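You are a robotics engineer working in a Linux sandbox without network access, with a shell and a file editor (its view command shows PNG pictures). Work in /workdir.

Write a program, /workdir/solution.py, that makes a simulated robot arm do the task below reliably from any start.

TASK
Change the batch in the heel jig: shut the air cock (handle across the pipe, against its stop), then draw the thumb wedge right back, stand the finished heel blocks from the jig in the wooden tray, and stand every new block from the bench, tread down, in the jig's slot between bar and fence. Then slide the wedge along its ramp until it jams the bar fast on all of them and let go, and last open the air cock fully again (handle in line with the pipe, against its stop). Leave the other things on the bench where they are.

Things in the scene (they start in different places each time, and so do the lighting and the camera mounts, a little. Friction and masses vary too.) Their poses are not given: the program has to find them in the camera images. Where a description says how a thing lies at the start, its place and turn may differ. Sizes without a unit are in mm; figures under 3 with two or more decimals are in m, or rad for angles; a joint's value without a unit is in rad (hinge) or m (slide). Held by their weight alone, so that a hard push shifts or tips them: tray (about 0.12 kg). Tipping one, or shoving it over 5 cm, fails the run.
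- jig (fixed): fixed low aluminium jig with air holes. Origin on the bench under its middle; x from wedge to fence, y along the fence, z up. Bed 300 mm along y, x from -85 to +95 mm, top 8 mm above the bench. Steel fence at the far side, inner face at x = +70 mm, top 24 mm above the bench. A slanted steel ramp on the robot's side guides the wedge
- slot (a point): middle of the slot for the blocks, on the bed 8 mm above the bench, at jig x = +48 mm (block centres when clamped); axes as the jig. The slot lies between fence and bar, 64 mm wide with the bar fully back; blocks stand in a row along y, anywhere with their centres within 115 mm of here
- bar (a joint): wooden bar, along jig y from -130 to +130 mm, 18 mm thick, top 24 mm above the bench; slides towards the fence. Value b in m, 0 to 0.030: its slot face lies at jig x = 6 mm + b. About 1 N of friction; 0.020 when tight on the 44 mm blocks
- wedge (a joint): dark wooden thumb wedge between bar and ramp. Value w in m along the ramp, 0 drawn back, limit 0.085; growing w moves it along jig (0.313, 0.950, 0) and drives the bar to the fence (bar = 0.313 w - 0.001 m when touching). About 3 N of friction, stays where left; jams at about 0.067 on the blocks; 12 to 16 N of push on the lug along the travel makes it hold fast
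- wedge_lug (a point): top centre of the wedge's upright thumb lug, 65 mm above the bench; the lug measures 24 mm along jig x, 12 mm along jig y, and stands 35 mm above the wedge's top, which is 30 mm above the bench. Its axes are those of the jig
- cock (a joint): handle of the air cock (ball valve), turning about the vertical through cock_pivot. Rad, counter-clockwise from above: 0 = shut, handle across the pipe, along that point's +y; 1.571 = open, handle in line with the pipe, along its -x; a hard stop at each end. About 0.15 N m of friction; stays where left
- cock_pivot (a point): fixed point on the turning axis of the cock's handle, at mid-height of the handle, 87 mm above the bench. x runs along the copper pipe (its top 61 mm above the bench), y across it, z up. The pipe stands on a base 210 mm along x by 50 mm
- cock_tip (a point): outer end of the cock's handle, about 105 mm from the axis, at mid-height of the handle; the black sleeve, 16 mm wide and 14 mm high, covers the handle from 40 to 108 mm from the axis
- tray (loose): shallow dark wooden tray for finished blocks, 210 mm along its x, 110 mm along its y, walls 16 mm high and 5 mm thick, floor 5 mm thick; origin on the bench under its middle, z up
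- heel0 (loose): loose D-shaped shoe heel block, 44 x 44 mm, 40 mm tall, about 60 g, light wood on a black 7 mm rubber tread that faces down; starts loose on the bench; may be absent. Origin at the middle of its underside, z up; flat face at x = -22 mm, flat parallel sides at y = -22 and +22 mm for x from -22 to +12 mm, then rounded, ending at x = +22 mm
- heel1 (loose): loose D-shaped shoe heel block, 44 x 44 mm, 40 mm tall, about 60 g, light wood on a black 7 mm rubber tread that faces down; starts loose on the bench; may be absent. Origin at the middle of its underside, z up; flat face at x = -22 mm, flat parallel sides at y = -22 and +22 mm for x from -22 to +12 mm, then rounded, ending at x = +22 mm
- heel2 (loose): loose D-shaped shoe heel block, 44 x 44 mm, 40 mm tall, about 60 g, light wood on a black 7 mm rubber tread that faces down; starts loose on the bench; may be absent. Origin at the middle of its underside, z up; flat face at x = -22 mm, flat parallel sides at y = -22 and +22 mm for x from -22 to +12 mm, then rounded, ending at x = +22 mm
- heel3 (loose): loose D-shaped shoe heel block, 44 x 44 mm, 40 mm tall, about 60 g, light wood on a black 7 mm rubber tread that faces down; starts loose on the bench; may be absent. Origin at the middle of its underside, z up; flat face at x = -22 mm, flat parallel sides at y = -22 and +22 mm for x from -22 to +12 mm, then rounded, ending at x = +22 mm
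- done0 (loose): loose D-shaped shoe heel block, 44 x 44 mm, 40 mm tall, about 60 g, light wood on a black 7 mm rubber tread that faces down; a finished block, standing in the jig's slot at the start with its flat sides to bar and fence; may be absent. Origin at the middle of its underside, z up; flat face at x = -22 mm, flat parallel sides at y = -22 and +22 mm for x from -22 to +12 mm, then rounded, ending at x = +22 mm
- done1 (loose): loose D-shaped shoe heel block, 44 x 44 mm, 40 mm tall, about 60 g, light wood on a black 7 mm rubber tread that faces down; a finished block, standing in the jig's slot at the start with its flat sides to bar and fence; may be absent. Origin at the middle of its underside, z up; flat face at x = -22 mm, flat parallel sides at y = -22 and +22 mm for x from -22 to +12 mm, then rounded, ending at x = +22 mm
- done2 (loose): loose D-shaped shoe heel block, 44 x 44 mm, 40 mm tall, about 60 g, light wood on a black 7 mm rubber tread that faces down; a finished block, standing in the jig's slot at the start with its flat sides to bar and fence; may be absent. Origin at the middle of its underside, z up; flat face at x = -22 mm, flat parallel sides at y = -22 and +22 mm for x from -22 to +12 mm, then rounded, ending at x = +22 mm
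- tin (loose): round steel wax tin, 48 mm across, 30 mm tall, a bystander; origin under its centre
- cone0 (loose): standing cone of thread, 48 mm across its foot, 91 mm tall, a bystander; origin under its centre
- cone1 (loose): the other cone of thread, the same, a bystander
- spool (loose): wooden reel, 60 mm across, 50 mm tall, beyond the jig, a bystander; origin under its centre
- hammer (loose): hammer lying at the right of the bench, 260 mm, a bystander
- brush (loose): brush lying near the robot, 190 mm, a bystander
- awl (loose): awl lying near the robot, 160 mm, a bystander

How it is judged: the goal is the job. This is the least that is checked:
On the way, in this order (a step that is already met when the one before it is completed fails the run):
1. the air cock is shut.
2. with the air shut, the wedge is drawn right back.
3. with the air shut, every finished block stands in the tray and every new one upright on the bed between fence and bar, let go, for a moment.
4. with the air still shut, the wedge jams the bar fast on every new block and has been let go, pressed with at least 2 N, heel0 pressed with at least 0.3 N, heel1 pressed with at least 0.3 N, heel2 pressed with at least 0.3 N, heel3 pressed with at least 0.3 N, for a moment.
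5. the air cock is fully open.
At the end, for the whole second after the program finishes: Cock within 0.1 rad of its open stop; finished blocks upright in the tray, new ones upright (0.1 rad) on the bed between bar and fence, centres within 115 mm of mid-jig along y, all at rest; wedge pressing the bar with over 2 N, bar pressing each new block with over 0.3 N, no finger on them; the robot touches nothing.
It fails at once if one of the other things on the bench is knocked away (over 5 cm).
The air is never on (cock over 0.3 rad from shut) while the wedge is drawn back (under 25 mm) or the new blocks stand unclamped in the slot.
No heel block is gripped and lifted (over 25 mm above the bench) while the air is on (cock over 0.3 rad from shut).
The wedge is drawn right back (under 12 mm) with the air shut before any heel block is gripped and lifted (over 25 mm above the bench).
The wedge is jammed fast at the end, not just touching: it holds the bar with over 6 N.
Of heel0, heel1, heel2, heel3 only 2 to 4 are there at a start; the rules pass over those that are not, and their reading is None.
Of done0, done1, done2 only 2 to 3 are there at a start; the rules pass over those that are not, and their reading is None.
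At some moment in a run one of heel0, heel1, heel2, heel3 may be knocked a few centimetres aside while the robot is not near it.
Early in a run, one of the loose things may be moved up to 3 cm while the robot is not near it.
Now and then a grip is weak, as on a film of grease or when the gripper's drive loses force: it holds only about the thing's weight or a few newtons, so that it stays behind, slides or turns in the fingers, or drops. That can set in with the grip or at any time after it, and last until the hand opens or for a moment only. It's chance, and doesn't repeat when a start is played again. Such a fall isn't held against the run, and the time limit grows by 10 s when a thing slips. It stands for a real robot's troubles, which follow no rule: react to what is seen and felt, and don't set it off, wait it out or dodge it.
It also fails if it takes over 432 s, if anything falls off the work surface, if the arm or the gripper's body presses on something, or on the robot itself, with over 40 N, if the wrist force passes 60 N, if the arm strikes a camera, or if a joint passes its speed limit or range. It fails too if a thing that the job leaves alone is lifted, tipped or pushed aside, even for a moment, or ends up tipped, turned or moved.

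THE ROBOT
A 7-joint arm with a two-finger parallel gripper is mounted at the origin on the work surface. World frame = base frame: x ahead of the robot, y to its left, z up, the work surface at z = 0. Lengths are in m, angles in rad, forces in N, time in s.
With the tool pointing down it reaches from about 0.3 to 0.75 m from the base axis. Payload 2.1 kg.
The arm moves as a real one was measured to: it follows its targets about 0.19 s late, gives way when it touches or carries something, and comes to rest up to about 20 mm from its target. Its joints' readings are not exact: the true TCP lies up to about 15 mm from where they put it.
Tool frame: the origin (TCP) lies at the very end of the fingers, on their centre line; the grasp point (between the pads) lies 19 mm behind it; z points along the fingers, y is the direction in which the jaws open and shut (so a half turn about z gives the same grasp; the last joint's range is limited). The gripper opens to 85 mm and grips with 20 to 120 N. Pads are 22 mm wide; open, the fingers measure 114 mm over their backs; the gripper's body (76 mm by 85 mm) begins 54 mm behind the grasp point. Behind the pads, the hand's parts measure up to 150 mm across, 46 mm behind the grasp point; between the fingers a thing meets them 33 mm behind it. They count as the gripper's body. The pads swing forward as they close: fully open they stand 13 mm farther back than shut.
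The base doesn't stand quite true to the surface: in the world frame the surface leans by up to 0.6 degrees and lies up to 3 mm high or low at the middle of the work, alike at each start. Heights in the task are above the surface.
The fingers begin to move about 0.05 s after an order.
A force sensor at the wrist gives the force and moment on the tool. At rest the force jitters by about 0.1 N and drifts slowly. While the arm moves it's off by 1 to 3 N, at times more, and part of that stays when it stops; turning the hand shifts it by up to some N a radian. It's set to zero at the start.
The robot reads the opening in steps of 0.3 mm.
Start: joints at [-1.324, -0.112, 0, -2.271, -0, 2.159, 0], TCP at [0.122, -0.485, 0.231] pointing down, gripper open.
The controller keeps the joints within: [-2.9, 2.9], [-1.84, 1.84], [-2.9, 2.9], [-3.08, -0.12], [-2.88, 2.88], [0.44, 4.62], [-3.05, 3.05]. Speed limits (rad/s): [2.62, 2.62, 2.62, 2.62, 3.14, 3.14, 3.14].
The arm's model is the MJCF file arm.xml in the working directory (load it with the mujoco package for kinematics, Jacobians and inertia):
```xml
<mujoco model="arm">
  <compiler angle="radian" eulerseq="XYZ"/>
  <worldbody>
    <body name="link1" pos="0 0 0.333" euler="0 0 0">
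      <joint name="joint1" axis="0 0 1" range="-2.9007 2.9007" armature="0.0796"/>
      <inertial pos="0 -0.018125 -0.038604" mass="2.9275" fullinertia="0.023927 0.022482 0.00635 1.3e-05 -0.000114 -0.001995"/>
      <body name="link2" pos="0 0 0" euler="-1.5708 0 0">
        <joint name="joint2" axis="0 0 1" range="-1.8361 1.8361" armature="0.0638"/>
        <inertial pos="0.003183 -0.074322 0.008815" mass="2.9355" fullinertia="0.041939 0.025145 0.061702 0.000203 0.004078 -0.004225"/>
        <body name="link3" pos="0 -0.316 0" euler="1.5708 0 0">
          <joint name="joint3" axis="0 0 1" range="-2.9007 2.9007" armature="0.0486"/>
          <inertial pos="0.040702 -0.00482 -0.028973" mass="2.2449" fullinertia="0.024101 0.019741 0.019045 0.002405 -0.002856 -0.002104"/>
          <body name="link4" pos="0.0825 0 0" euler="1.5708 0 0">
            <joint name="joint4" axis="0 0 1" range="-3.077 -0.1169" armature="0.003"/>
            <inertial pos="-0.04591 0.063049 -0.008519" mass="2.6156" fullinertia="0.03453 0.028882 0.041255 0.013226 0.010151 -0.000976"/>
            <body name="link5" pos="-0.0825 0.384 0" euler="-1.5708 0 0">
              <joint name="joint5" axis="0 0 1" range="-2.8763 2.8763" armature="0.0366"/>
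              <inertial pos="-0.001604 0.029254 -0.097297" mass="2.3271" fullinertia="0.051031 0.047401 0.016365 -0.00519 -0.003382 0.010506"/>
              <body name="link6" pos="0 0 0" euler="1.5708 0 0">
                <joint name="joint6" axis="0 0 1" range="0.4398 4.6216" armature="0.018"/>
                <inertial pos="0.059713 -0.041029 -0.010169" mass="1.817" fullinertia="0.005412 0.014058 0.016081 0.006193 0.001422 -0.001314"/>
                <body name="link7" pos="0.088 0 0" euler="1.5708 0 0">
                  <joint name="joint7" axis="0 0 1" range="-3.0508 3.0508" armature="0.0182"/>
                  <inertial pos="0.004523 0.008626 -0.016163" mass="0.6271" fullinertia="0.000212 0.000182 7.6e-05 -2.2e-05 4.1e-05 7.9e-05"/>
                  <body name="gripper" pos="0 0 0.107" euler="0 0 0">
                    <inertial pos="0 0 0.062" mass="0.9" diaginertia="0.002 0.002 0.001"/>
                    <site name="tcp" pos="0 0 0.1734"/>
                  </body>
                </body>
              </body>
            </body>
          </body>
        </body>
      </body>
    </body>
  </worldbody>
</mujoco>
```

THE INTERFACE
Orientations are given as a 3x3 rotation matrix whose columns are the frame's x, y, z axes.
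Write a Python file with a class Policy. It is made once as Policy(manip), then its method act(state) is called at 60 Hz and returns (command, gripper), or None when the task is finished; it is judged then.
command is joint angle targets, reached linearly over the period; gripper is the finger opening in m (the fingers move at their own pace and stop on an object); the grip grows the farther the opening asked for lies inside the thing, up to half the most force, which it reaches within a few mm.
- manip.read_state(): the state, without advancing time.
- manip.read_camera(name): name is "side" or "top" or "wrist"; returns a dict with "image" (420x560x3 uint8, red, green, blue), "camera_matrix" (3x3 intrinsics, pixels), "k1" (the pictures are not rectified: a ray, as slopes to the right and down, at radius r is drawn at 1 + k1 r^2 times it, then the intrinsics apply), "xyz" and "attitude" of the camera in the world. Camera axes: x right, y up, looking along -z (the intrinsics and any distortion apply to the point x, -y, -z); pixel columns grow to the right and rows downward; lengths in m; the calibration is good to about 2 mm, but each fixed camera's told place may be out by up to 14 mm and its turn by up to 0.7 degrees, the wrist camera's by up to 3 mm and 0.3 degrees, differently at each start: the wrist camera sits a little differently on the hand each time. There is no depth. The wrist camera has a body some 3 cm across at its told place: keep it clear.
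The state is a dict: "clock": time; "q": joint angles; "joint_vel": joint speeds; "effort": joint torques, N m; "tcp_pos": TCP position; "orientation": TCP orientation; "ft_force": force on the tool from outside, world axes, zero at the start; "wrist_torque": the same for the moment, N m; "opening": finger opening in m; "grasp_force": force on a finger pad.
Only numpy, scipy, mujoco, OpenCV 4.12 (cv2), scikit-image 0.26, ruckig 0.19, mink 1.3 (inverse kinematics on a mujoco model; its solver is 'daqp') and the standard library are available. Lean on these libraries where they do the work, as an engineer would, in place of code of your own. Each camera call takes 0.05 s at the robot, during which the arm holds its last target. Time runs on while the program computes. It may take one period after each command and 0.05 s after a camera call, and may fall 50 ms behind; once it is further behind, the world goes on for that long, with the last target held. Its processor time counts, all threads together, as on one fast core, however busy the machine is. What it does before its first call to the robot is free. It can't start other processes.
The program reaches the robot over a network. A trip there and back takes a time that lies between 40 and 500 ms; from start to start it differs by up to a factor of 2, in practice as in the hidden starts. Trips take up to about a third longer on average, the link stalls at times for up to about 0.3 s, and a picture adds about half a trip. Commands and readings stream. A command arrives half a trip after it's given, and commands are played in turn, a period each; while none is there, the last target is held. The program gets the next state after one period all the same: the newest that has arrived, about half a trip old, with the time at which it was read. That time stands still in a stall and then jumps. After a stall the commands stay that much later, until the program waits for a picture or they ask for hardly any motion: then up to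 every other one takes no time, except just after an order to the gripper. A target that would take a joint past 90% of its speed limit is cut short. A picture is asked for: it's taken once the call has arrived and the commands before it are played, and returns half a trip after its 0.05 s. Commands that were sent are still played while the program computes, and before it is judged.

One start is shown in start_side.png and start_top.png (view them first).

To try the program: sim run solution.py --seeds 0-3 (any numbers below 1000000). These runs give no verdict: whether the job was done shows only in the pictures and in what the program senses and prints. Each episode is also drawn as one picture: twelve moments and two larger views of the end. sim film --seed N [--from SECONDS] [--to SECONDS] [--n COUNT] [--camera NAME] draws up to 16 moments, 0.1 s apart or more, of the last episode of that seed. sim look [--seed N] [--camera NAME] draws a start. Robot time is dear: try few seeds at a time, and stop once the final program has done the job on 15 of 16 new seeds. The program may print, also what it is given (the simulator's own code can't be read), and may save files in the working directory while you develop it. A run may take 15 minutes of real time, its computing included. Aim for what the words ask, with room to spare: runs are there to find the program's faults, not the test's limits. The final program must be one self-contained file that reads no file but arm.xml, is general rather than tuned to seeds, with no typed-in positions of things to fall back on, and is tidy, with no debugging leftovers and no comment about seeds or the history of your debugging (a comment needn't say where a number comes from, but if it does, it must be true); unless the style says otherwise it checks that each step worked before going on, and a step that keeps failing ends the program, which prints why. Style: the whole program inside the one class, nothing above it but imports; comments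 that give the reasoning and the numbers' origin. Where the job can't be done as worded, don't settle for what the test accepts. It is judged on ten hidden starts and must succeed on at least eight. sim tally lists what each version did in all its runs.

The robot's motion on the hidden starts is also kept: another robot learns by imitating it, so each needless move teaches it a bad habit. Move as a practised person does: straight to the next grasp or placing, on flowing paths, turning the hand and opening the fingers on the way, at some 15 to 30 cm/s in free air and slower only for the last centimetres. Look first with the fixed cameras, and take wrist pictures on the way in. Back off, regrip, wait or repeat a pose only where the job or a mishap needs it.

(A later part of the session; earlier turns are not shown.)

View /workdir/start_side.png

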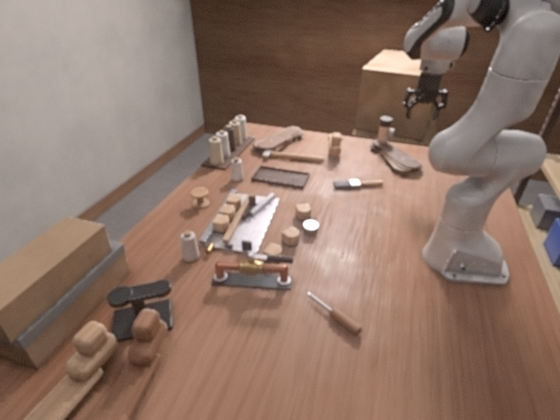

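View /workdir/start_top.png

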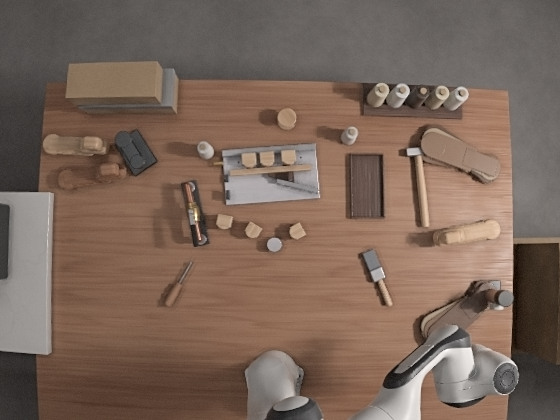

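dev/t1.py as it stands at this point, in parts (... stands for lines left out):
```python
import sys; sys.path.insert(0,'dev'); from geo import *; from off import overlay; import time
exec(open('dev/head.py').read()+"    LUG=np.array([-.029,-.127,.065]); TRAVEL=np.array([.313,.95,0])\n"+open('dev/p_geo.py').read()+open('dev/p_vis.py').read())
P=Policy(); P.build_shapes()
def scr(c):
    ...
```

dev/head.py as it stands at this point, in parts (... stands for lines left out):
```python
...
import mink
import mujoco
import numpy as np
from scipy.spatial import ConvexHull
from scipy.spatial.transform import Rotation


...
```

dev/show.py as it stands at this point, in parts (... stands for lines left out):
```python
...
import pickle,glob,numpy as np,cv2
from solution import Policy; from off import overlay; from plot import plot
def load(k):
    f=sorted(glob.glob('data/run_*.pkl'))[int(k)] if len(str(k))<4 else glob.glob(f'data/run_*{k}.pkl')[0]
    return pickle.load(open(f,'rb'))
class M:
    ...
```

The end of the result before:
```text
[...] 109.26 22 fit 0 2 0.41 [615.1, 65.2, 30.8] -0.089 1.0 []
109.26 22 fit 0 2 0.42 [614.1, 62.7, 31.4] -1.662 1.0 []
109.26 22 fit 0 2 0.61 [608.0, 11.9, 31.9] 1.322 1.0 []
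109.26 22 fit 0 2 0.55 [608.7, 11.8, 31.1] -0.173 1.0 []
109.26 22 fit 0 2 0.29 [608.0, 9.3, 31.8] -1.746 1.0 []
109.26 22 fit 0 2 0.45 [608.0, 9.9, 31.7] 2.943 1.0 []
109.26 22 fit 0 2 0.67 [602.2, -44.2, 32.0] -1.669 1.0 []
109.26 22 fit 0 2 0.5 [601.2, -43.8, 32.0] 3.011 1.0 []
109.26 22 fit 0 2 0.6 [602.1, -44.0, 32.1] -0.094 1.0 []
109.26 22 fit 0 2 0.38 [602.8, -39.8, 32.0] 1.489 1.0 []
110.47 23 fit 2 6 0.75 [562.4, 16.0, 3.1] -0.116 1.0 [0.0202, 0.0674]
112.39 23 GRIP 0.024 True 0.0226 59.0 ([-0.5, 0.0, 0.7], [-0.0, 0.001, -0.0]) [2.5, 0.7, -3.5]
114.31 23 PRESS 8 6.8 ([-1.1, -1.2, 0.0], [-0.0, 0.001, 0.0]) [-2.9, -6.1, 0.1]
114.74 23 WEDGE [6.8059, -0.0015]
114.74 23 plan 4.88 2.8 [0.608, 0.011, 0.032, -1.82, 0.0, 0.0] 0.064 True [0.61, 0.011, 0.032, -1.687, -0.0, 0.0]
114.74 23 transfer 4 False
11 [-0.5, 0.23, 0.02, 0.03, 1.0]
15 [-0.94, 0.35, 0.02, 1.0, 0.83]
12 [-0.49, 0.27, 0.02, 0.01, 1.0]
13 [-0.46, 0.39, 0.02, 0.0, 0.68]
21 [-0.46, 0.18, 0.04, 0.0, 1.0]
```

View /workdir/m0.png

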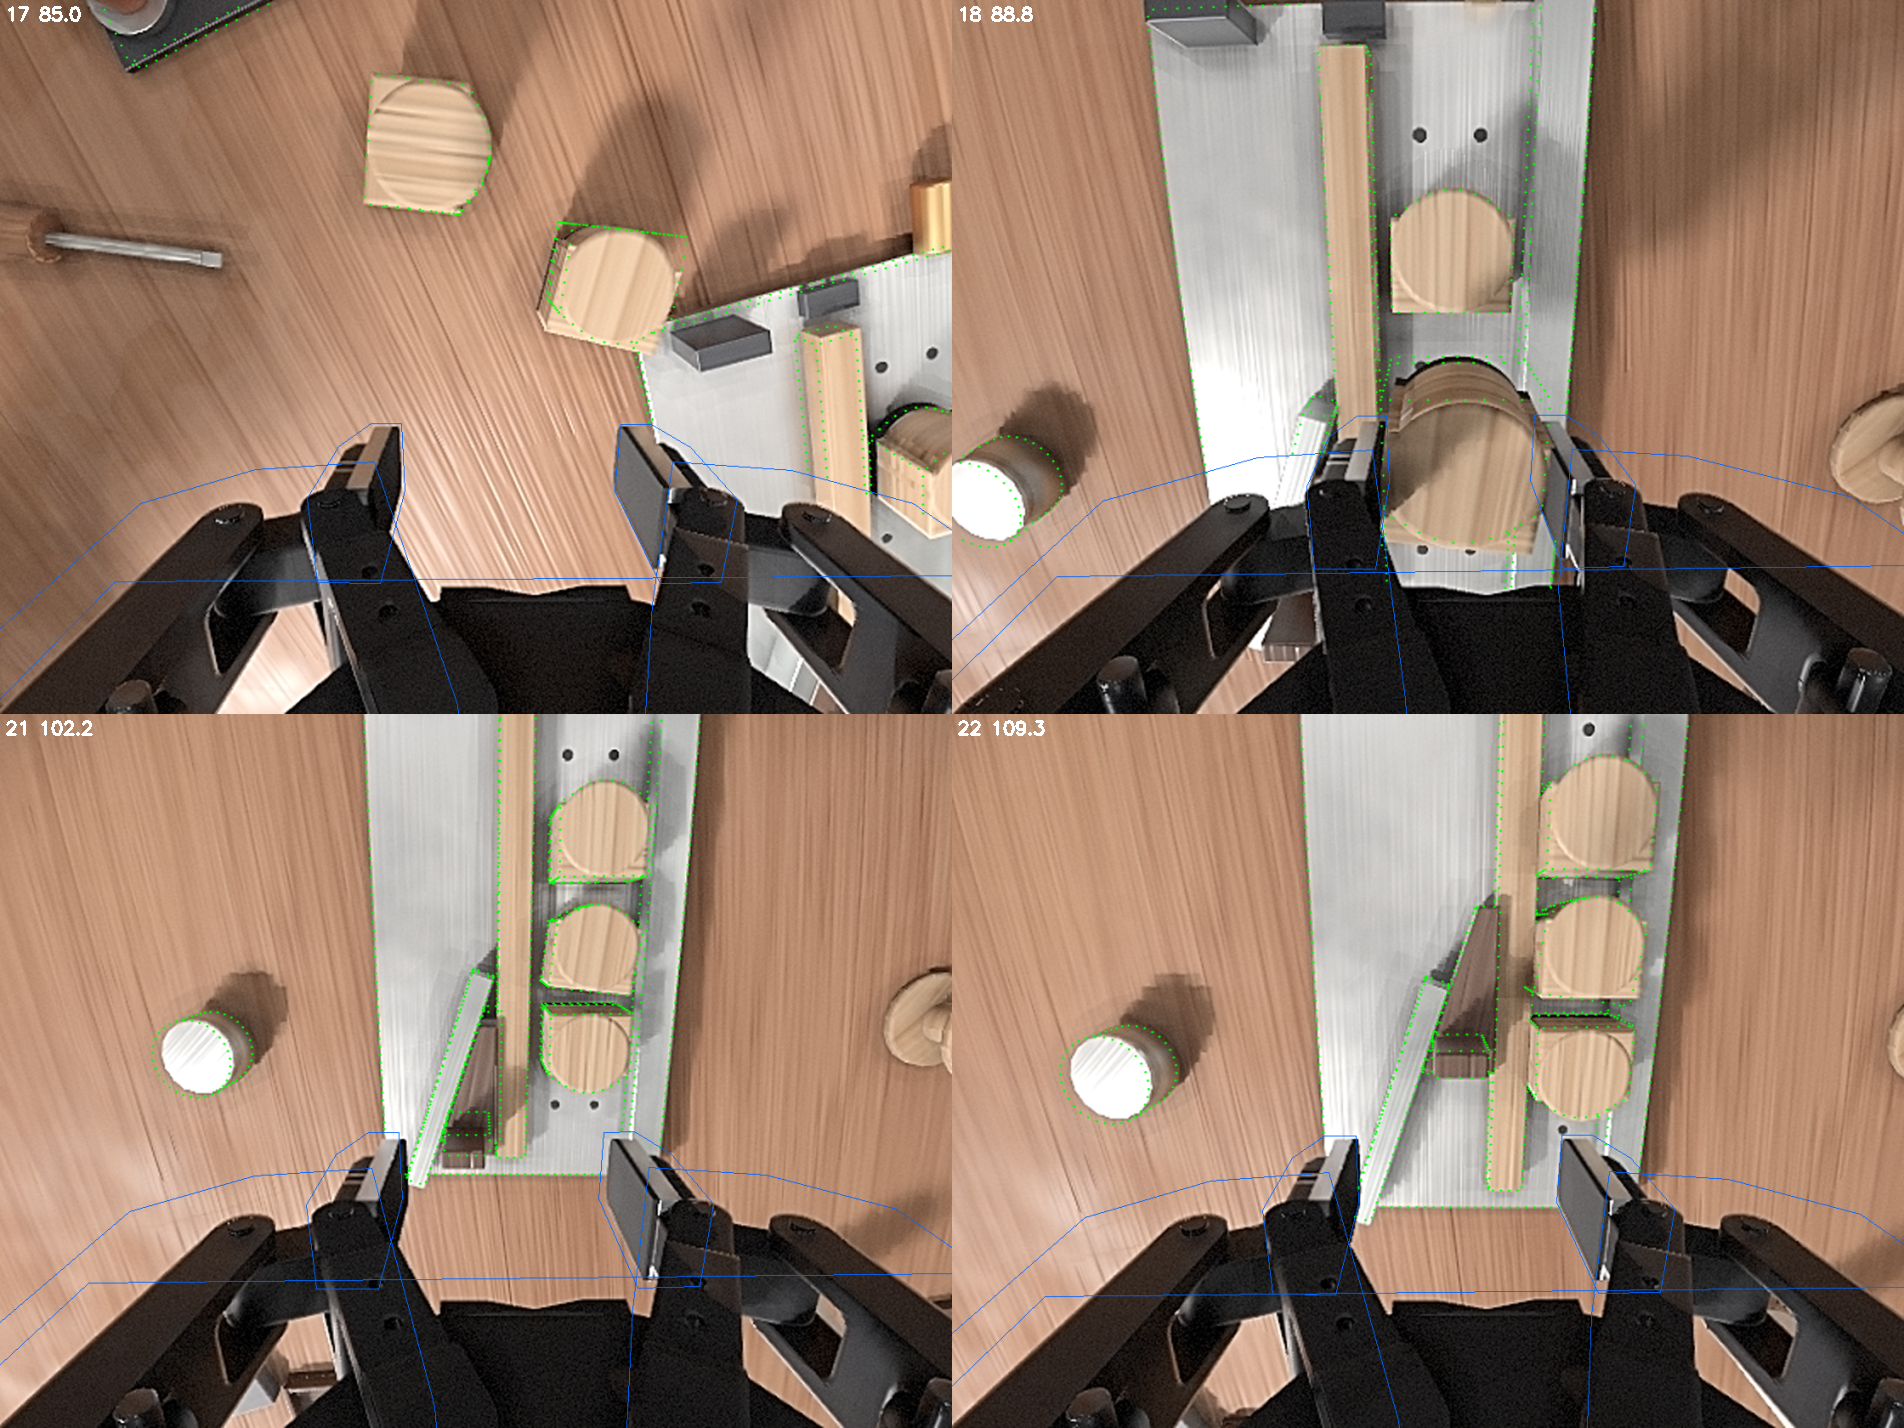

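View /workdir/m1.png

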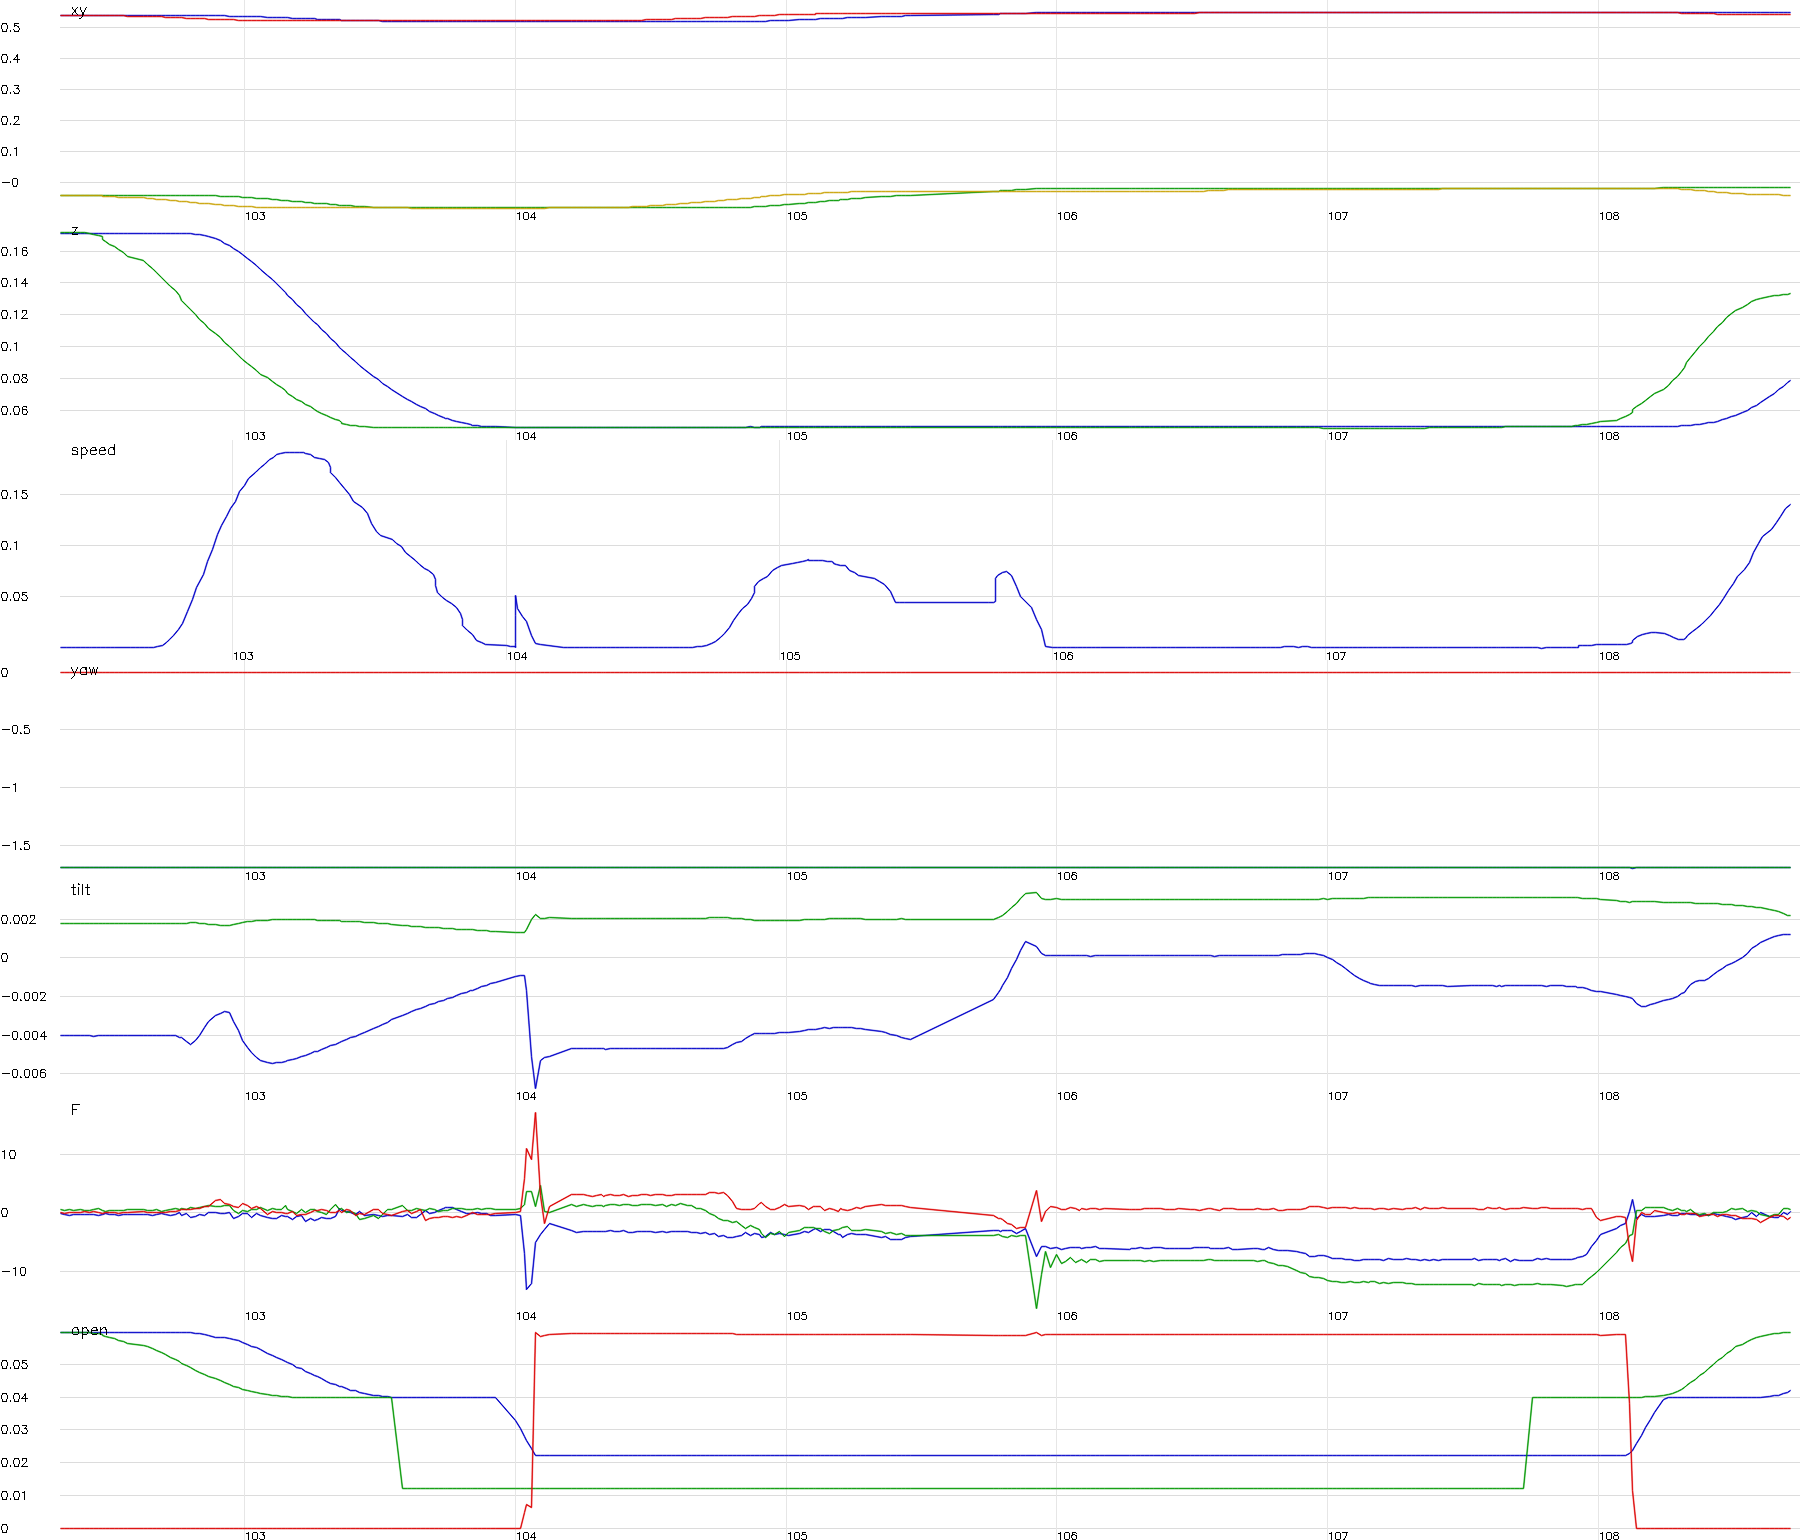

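```bash
cd /workdir && cat > /tmp/e.py <<'E'
import sys; sys.path.insert(0,'dev')
from sub import *
sub('vis',("""        yellow = np.log(g * g / (r * b))
""","""        yellow = np.log(g * g / (r * b))
        grey = np.clip((0.6 - warmth) / 0.3, 0, 1)
        # Rubber is black from the side, and dark grey where it mirrors the lamps.
        black = np.maximum(np.clip((-0.5 - light) / 0.4, 0, 1), np.clip((-0.2 - light) / 0.2, 0, 1) * grey)
"""),
("""        return SimpleNamespace(
            pose=pose, matrix=shot["camera_matrix"], k1=shot["k1"], screens=screens,
            colour=cv2.merge([g, 2 * (r - g), 1.5 * (b - g), 3 * yellow]), light=light, yellow=yellow,
            warmth=warmth, grey=np.clip((0.6 - warmth) / 0.3, 0, 1), black=np.clip((-0.5 - light) / 0.4, 0, 1))
""","""        return SimpleNamespace(pose=pose, matrix=shot["camera_matrix"], k1=shot["k1"], screens=screens,
                               colour=cv2.merge([g, 2 * (r - g), 1.5 * (b - g), 3 * yellow]),
                               light=light, yellow=yellow, warmth=warmth, grey=grey, black=black)
"""))
cut('find','    def block_places(','    def new_block(','''    def block_places(self, view, centre, half, known=(), treads=False):
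        """Patches of a block's size and of light wood, or of rubber too if it may be tread up."""
        plan = self.plan_view(view, centre, half, 0.003)
        alike = self.bodies(self.cock, *known) + self.woodlike_jig_parts()
        free = (1 - plan.stencil(alike)) * plan.seen
        radius = np.hypot(*np.mgrid[-14:15, -14:15]) * plan.step

        def patches(colour, strictness):
            # Whichever way one looks from a block's middle there is its colour 13 mm out and none
            # 40 mm out. A tool's handle is too thin for the first and too long for the second.
            colour = cv2.GaussianBlur(colour * free, (0, 0), 1)
            least = cv2.erode(colour, np.uint8(radius < 0.0135), borderValue=0)
            return least - strictness * cv2.dilate(colour, np.uint8(np.abs(radius - 0.04) < 0.002))
        score = patches(self.light_wood(view, plan), 0.3)
        if treads:
            score = np.maximum(score, 1.3 * patches(plan.of(view.black * view.grey), 0.6))
        # The reel beyond the jig is of the same wood, but nothing of the job is out there.
        beyond = self.apply(np.linalg.inv(self.jig.pose), plan.points)[..., 0] > 0.11
        score[beyond | ~self.within_reach(plan.points)] = 0
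        return list(self.peaks(plan, score, 0.65, 0.04))

''')
sub('find',("""            if seek_wedge:
                # The wedge is the one dark, red-brown thing on the bed.
                brown = np.clip(0.5 - view.light / 0.3, 0, 1) * np.clip((view.warmth - 0.15) / 0.2, 0, 1)
                self.scan_joint(view, jig, 1, np.arange(0, 0.076, 0.003), [self.wedge, self.lug],
                                brown, beside, self.bed)
""","""            if seek_wedge:
                self.locate_wedge(view, beside)
"""),
("""    def locate_jig(""","""    def locate_wedge(self, view, others):
        \"\"\"The one dark, red-brown thing on the bed; its edges settle what its shadow leaves in doubt.\"\"\"
        jig = self.jig
        brown = np.clip(0.5 - view.light / 0.3, 0, 1) * np.clip((view.warmth - 0.15) / 0.2, 0, 1)
        self.scan_joint(view, jig, 1, np.arange(0, 0.076, 0.003), [self.wedge, self.lug], brown, others, self.bed)
        tried = []
        for travel in jig.joints[1] + np.array([-0.008, -0.004, 0, 0.004, 0.008]):
            wedge = self.thing(jig.pose, lambda joints: self.jig_parts([0, joints[0]])[-2:], [travel])
            share = self.fit([view], wedge, [0.0007] * 3 + [1e-5] * 3 + [0.003],
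                             others + self.bodies(jig)[:-2], reaches=(4, 2))
            tried.append((share, wedge.joints[0]))
        jig.joints[1] = max(tried)[1]

    def locate_jig("""),
("""        tilt, lift = (0.25, 0.008) if block.tumbled else (1e-5, 0.003)
        searches = [(self.standing(4, self.heading(before)), 0.015, 4), (self.standing(30), radius, 4)]
        if block.tumbled:
            searches = [searches[1], (self.lying(), radius, 7)]
        best, best_pose = 0.0, before
        for attitudes, within, count in searches:
            block.pose, starts = before, []
            for score, pose in self.rank_block(view, block, within, attitudes):
""","""        taken = np.array([b.pose[:3, 3] for b in self.blocks if b is not block])
        tilt, lift = (0.25, 0.008) if block.tumbled else (1e-5, 0.003)
        # Attitudes, range, and how many to fit; None stands for the quarter turns of the best so far.
        searches = [(None, 0.015, 4), (self.standing(30), radius, 6), (None, 0.015, 4)]
        if block.tumbled:
            searches[0] = self.lying(), radius, 7
        best, best_pose = 0.0, before
        for attitudes, within, count in searches:
            block.pose, starts = before if attitudes else best_pose, []
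            attitudes = attitudes or self.standing(4, self.heading(best_pose))
            for score, pose in self.rank_block(view, block, within, attitudes):
"""),
("""                if any(np.trace(pose[:3, :3].T @ start) > 2.6 for start in starts):
                    continue
""","""                if (any(np.trace(pose[:3, :3].T @ start) > 2.7 for start in starts)
                        or np.linalg.norm(taken - pose[:3, 3], axis=1).min() < 0.03):
                    continue
"""),
("others, reaches=(5, 3, 2))\n                if share + 0.5","others, reaches=(7, 5, 3, 2))\n                if share + 0.5"),
)
sub('job',
("self.locate_block(view, other, 0.045)","self.locate_block(view, other, 0.07)"),
("self.locate_block(view, b, 0.045)","self.locate_block(view, b, 0.07)"),
("""        if abs(grasp[1, 2]) > 0.5:
            # Held by top and tread it can't be stood up, only brought out to where its sides are free.
            pitch, rest_cost = self.wrap(-np.arctan2(grasp[0, 0], -grasp[2, 0]), np.pi / 2), 22
        else:
            pitch, rest_cost = -np.arctan2(grasp[0, 2], -grasp[2, 2]), 10     # with the block upright
            if abs(pitch) > 0.9:
                pitch, rest_cost = self.wrap(pitch, np.pi / 2), 16            # a quarter turn for now
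            elif abs(pitch) < 0.6 and block.finished:
                options = [(0, True, spot, self.heading(self.tray.pose) + k * np.pi / 2) for k in range(4)]
            elif abs(pitch) < 0.6:
                options = [(1.5 * k, True, spot, self.over_jig(np.zeros(3))[3] + k * np.pi) for k in range(2)]
""","""        if abs(grasp[1, 2]) > 0.5:
            # Held by top and tread it can't be stood up, only brought out to where its sides are free.
            pitch, turns_left = self.wrap(-np.arctan2(grasp[0, 0], -grasp[2, 0]), np.pi / 2), 1
        else:
            # The lean that stands it upright; beyond 0.9 rad, quarter turns are left for later grips.
            pitch = -np.arctan2(grasp[0, 2], -grasp[2, 2])
            turns_left = np.ceil((abs(pitch) - 0.9) / (np.pi / 2))
            pitch -= np.sign(pitch) * turns_left * np.pi / 2
        if not turns_left and abs(pitch) < 0.6:
            if block.finished:
                options = [(0, True, spot, self.heading(self.tray.pose) + k * np.pi / 2) for k in range(4)]
            else:
                options = [(1.5 * k, True, spot, self.over_jig(np.zeros(3))[3] + k * np.pi) for k in range(2)]
"""),
("[(rest_cost, False, point","[(10 + 18 * turns_left, False, point"),
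("""        yield from self.travel(self.raised(plan.gate, 0.04), plan.opening)
        view = yield from self.stop_and_look()
        if self.over(self.jig, block.pose[:3, 3], self.bed):
            self.locate_jig(view)
        return view if self.locate_block(view, block, 0.07) else None
""","""        for _ in range(2):
            yield from self.travel(self.raised(plan.gate, 0.04), plan.opening)
            view = yield from self.stop_and_look()
            expected = block.pose[:3, 3].copy()
            if self.over(self.jig, expected, self.bed):
                self.locate_jig(view)
            match = self.locate_block(view, block, 0.08)
            if not match:
                return None
            if match > 0.9 or np.linalg.norm(block.pose[:3, 3] - expected) < 0.02:
                break
            plan = self.plan_transfer(block)        # knocked aside, and only poorly seen from here
        return view
"""),
("""            view = yield from self.stop_and_look()
            if self.locate_jig(view, seek_wedge=True):""","""            view = yield from self.stop_and_look()
            if self.locate_jig(view, seek_wedge):"""),
("def view_jig(self, height=0.17):","def view_jig(self, height=0.17, seek_wedge=True):"),
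("                view = yield from self.view_jig()\n            if self.inspect","                view = yield from self.view_jig(seek_wedge=False)\n            if self.inspect"),
("reached < 0.006","reached < 0.008"),
("""            for block in self.blocks:
                if not block.finished:
                    local = np.linalg.inv(self.jig.pose) @ block.pose
                    local[0, 3] = max(local[0, 3], self.jig.joints[0] + 0.028)
                    block.pose = self.jig.pose @ local
""","""            # The bar has pushed the blocks along and squared them.
            for block in self.blocks:
                if not block.finished:
                    local = np.linalg.inv(self.jig.pose) @ block.pose
                    x, y, z = local[:3, 3]
                    turn = self.heading(local) - self.wrap(self.heading(local), np.pi / 2)
                    block.pose = self.jig.pose @ self.frame(max(x, self.jig.joints[0] + 0.028), y, z, turn)
"""),
)
cut('job','    def search(','    def inspect(','''    def stray_place(self, view, block, centre, half):
        """The nearest block-like patch in a view that none of the other blocks accounts for."""
        places = np.reshape(self.block_places(view, centre, half, treads=True), (-1, 3))
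        others = [b for b in self.blocks if b is not block]
        apart = cdist([b.pose[:2, 3] for b in others], places[:, :2])
        # Each block claims one patch; a knock may have moved it by some centimetres.
        claimed = []
        for i, k in zip(*linear_sum_assignment(np.minimum(apart, 0.07))):
            if apart[i, k] < 0.07:
                claimed.append(k)
                if apart[i, k] > 0.02:
                    others[i].pose[:2, 3], others[i].placed = places[k, :2], False
        return min(np.delete(places, claimed, axis=0), default=None,
                   key=lambda place: np.linalg.norm(place - block.pose[:3, 3]))

    def search(self, block):
        """A block isn't where it was thought: look from higher up, then from above the whole bench."""
        centre = block.pose[:3, 3] + 0.01 * self.UP
        yield from self.travel(np.r_[centre[:2], 0.25, self.aim[3], 0, 0], 0.085)
        point = self.stray_place((yield from self.stop_and_look()), block, centre, 0.3)
        if point is None:
            yield from self.travel(self.parked)
            yield from self.arrive()
            point = self.stray_place(self.look_top(), block, np.array([0.5, 0, 0.035]), 0.5)
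        if point is None:
            raise RuntimeError("a block is nowhere to be seen")
        block.pose = self.frame(*point[:2], self.floor(point) + 0.02)

''')
s=open('dev/head.py').read().replace("from scipy.spatial import ConvexHull\n","from scipy.optimize import linear_sum_assignment\nfrom scipy.spatial import ConvexHull\nfrom scipy.spatial.distance import cdist\n"); open('dev/head.py','w').write(s)
E
python /tmp/e.py && sh dev/build.sh
python dev/t7.py 254084:11 254084:16 254084:18 254084:19 254084:21 254081:9 254081:10 254081:11 254013:10 254013:11 254013:13 249357:5
python - <<'E'
import sys; sys.path[:0]=['dev','.']
from show import *; import time
log,pics,ev,by=load('254084'); P=Policy(M())
for i in (12,13,17,20,27,28):
    v=setup(P,pics[i],'before',by); b=[b for b in P.blocks if b.tumbled][0]
    top=pics[i]['name']=='top'; c=np.array([.5,0,.035]) if top else b.pose[:3,3]+[0,0,.01]
    print(i,np.round(P.block_places(v,c,.5 if top else .3,treads=True),3)[:,:2].tolist(),P.stray_place(v,b,c,.5 if top else .3),[k.placed for k in P.blocks])
log,pics,ev,by=load('254081')
v=setup(P,pics[17],'before',by); print(P.locate_block(v,P.blocks[4],.08),P.blocks[4].pose[:3,3],P.heading(P.blocks[4].pose))
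import glob
for f in sorted(glob.glob('data/run_*'))[2:]:
    log,pics,ev,by=load(f[-10:-4]); o=[]
    for i,p in enumerate(pics):
        if i>2 and p['name']=='wrist' and 'after' in p:
            v=setup(P,p,'before',by); l=P.apply(np.linalg.inv(P.jig.pose),p['state']['tcp_pos'])
            if np.linalg.norm(l[:2]-[-.015,-.06])<.02 and l[2]>.12:
                t=time.time(); P.locate_jig(v,True); o.append((i,round(P.jig.joints[1]*1000,1),round(p['after'][0]['joints'][1]*1000,1),round(time.time()-t,2)))
    print(f,[tuple(map(float,k)) for k in o])
E
```

View /workdir/m0.png

```text
254084 11 match 1.02 moved 0.067 [-0.01 -0.03 -1.  ] t 0.20 0.21 plan 32.6 10.1 [ 0.446 -0.186  0.017  0.568  0.8   -0.044] False [ 0.415 -0.148  0.02   0.568 -0.759  0.   ]
254084 16 match 0.00 moved 0.000 [0. 0. 1.] t 0.08 0.44 plan 8.2 1.7 [ 0.547 -0.072  0.033 -1.26  -0.3    0.   ] True [ 0.631  0.015  0.033 -1.641 -0.3    0.   ]
254084 18 match 0.92 moved 0.006 [-0.06  0.04  1.  ] t 0.28 0.18 plan 2.8 4.4 [ 0.565  0.043  0.027 -1.237  0.     0.041] True [ 0.631  0.017  0.031 -1.641 -0.056  0.   ]
254084 19 match 1.01 moved 0.012 [-0.05  0.99  0.16] t 0.28 0.35 plan 18.8 2.6 [ 0.563  0.039  0.031 -1.304  0.549 -0.056] False [ 0.422  0.112  0.032 -1.304 -0.864  0.   ]
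254084 21 match 1.01 moved 0.008 [0.14 0.99 0.07] t 0.29 0.40 plan 21.9 1.7 [ 0.566  0.044  0.026 -1.09   0.789  0.207] False [ 0.425  0.117  0.031 -1.09  -0.695  0.   ]
254081 9 match 1.16 moved 0.012 [ 0.01  1.   -0.05] t 0.35 0.42 plan 28.0 7.6 [ 0.528 -0.262  0.017 -1.677  0.    -0.011] False [ 0.353 -0.157  0.019 -1.677  0.054  0.   ]
254081 10 match 1.21 moved 0.007 [ 1.   -0.01 -0.09] t 0.32 0.33 plan 22.7 0.6 [ 0.532 -0.255  0.017 -1.706 -0.8   -0.019] False [ 0.357 -0.151  0.031 -1.706  0.861  0.   ]
254081 11 match 0.90 moved 0.100 [ 1.   -0.05 -0.03] t 0.32 0.07 plan 13.5 19.9 [ 0.283 -0.137  0.019 -1.677 -0.799 -0.065] False [ 0.318 -0.139  0.031 -1.677  0.804  0.   ]
254013 10 match 1.15 moved 0.053 [1.   0.03 0.01] t 0.27 0.10 plan 29.0 15.5 [ 0.586  0.142  0.022  0.521  0.    -0.025] False [0.586 0.212 0.02  0.521 0.013 0.   ]
254013 11 match 1.17 moved 0.002 [1.   0.01 0.04] t 0.28 0.10 plan 28.6 14.1 [ 0.588  0.142  0.02   0.538  0.    -0.008] False [0.588 0.212 0.02  0.538 0.038 0.   ]
254013 13 match 1.12 moved 0.003 [1.   0.06 0.02] t 0.30 0.11 plan 28.3 39.6 [ 0.597  0.208  0.022  0.499  0.    -0.056] False [0.597 0.208 0.02  0.499 0.021 0.   ]
249357 5 match 0.82 moved 0.106 [-0.14  0.09  0.99] t 0.32 0.04 plan 1.1 5.8 [ 0.508 -0.202  0.022 -2.59   0.     0.138] True [ 0.388 -0.345  0.028 -3.128  0.092  0.   ]
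12 [[0.452, -0.188]] [ 0.45230339 -0.18753686  0.03165558] [np.True_, np.True_, False, False, np.True_]
13 [[0.452, 0.375], [0.647, 0.12], [0.521, 0.378], [0.371, -0.255]] None [np.True_, np.True_, False, False, False]
17 [[0.457, -0.184], [0.562, 0.047]] [0.56157813 0.04747705 0.04015954] [np.True_, np.True_, True, False, np.True_]
20 [[0.655, 0.122], [0.559, 0.044]] [0.55883272 0.0437725  0.03631458] [np.True_, np.True_, True, False, np.True_]
27 [[0.635, 0.016], [0.644, 0.118]] None [np.True_, np.True_, True, np.True_, False]
28 [[0.452, 0.378], [0.647, 0.12], [0.521, 0.375], [0.635, 0.015]] None [np.True_, np.True_, True, np.True_, False]
1.0273413494393067 [0.48962795 0.20787923 0.02031228] 0.819429776426537
data/run_17992241112.pkl [(3.0, 47.8, 47.8, 0.08), (11.0, -1.6, 0.4, 0.06), (12.0, 68.0, 68.0, 0.06)]
data/run_17992244807.pkl [(3.0, 62.0, 56.2, 0.08), (14.0, -3.3, 2.7, 0.06), (15.0, 65.5, 67.2, 0.06)]
data/run_17992244829.pkl [(3.0, 47.4, 47.9, 0.07), (14.0, -2.7, 0.8, 0.06), (15.0, 66.0, 66.8, 0.06)]
data/run_17992244835.pkl [(3.0, 53.5, 54.8, 0.08), (14.0, -6.3, 1.2, 0.06), (17.0, -3.2, 0.3, 0.06), (18.0, 67.2, 67.3, 0.06)]
data/run_17992244863.pkl [(3.0, 58.3, 58.3, 0.08), (17.0, 0.0, 2.9, 0.06), (18.0, 67.0, 67.3, 0.06)]
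data/run_17992247729.pkl [(3.0, 58.2, 58.3, 0.08), (16.0, 3.4, 1.3, 0.06), (17.0, 67.3, 67.5, 0.06)]
data/run_17992247740.pkl [(3.0, 60.7, 48.3, 0.08), (15.0, -2.7, 0.2, 0.06), (16.0, 66.0, 66.9, 0.06)]
data/run_17992249357.pkl [(3.0, 53.4, 55.9, 0.07)]
data/run_17992249417.pkl [(3.0, 58.0, 58.6, 0.07), (17.0, -2.3, 1.0, 0.05), (18.0, 67.4, 67.5, 0.05)]
data/run_17992252149.pkl [(3.0, 58.2, 58.2, 0.08), (16.0, 2.9, 2.7, 0.06), (17.0, 67.1, 67.3, 0.06)]
data/run_17992254013.pkl [(3.0, 54.2, 61.8, 0.08)]
data/run_17992254081.pkl [(3.0, 53.4, 56.1, 0.08), (21.0, -0.0, 8.3, 0.06), (22.0, 67.1, 67.2, 0.06), (23.0, 64.9, 67.4, 0.06), (25.0, -1.8, -0.1, 0.06), (26.0, 66.8, 66.9, 0.06)]
data/run_17992254084.pkl [(3.0, 55.8, 56.4, 0.08), (25.0, -2.6, -0.3, 0.06)]
```

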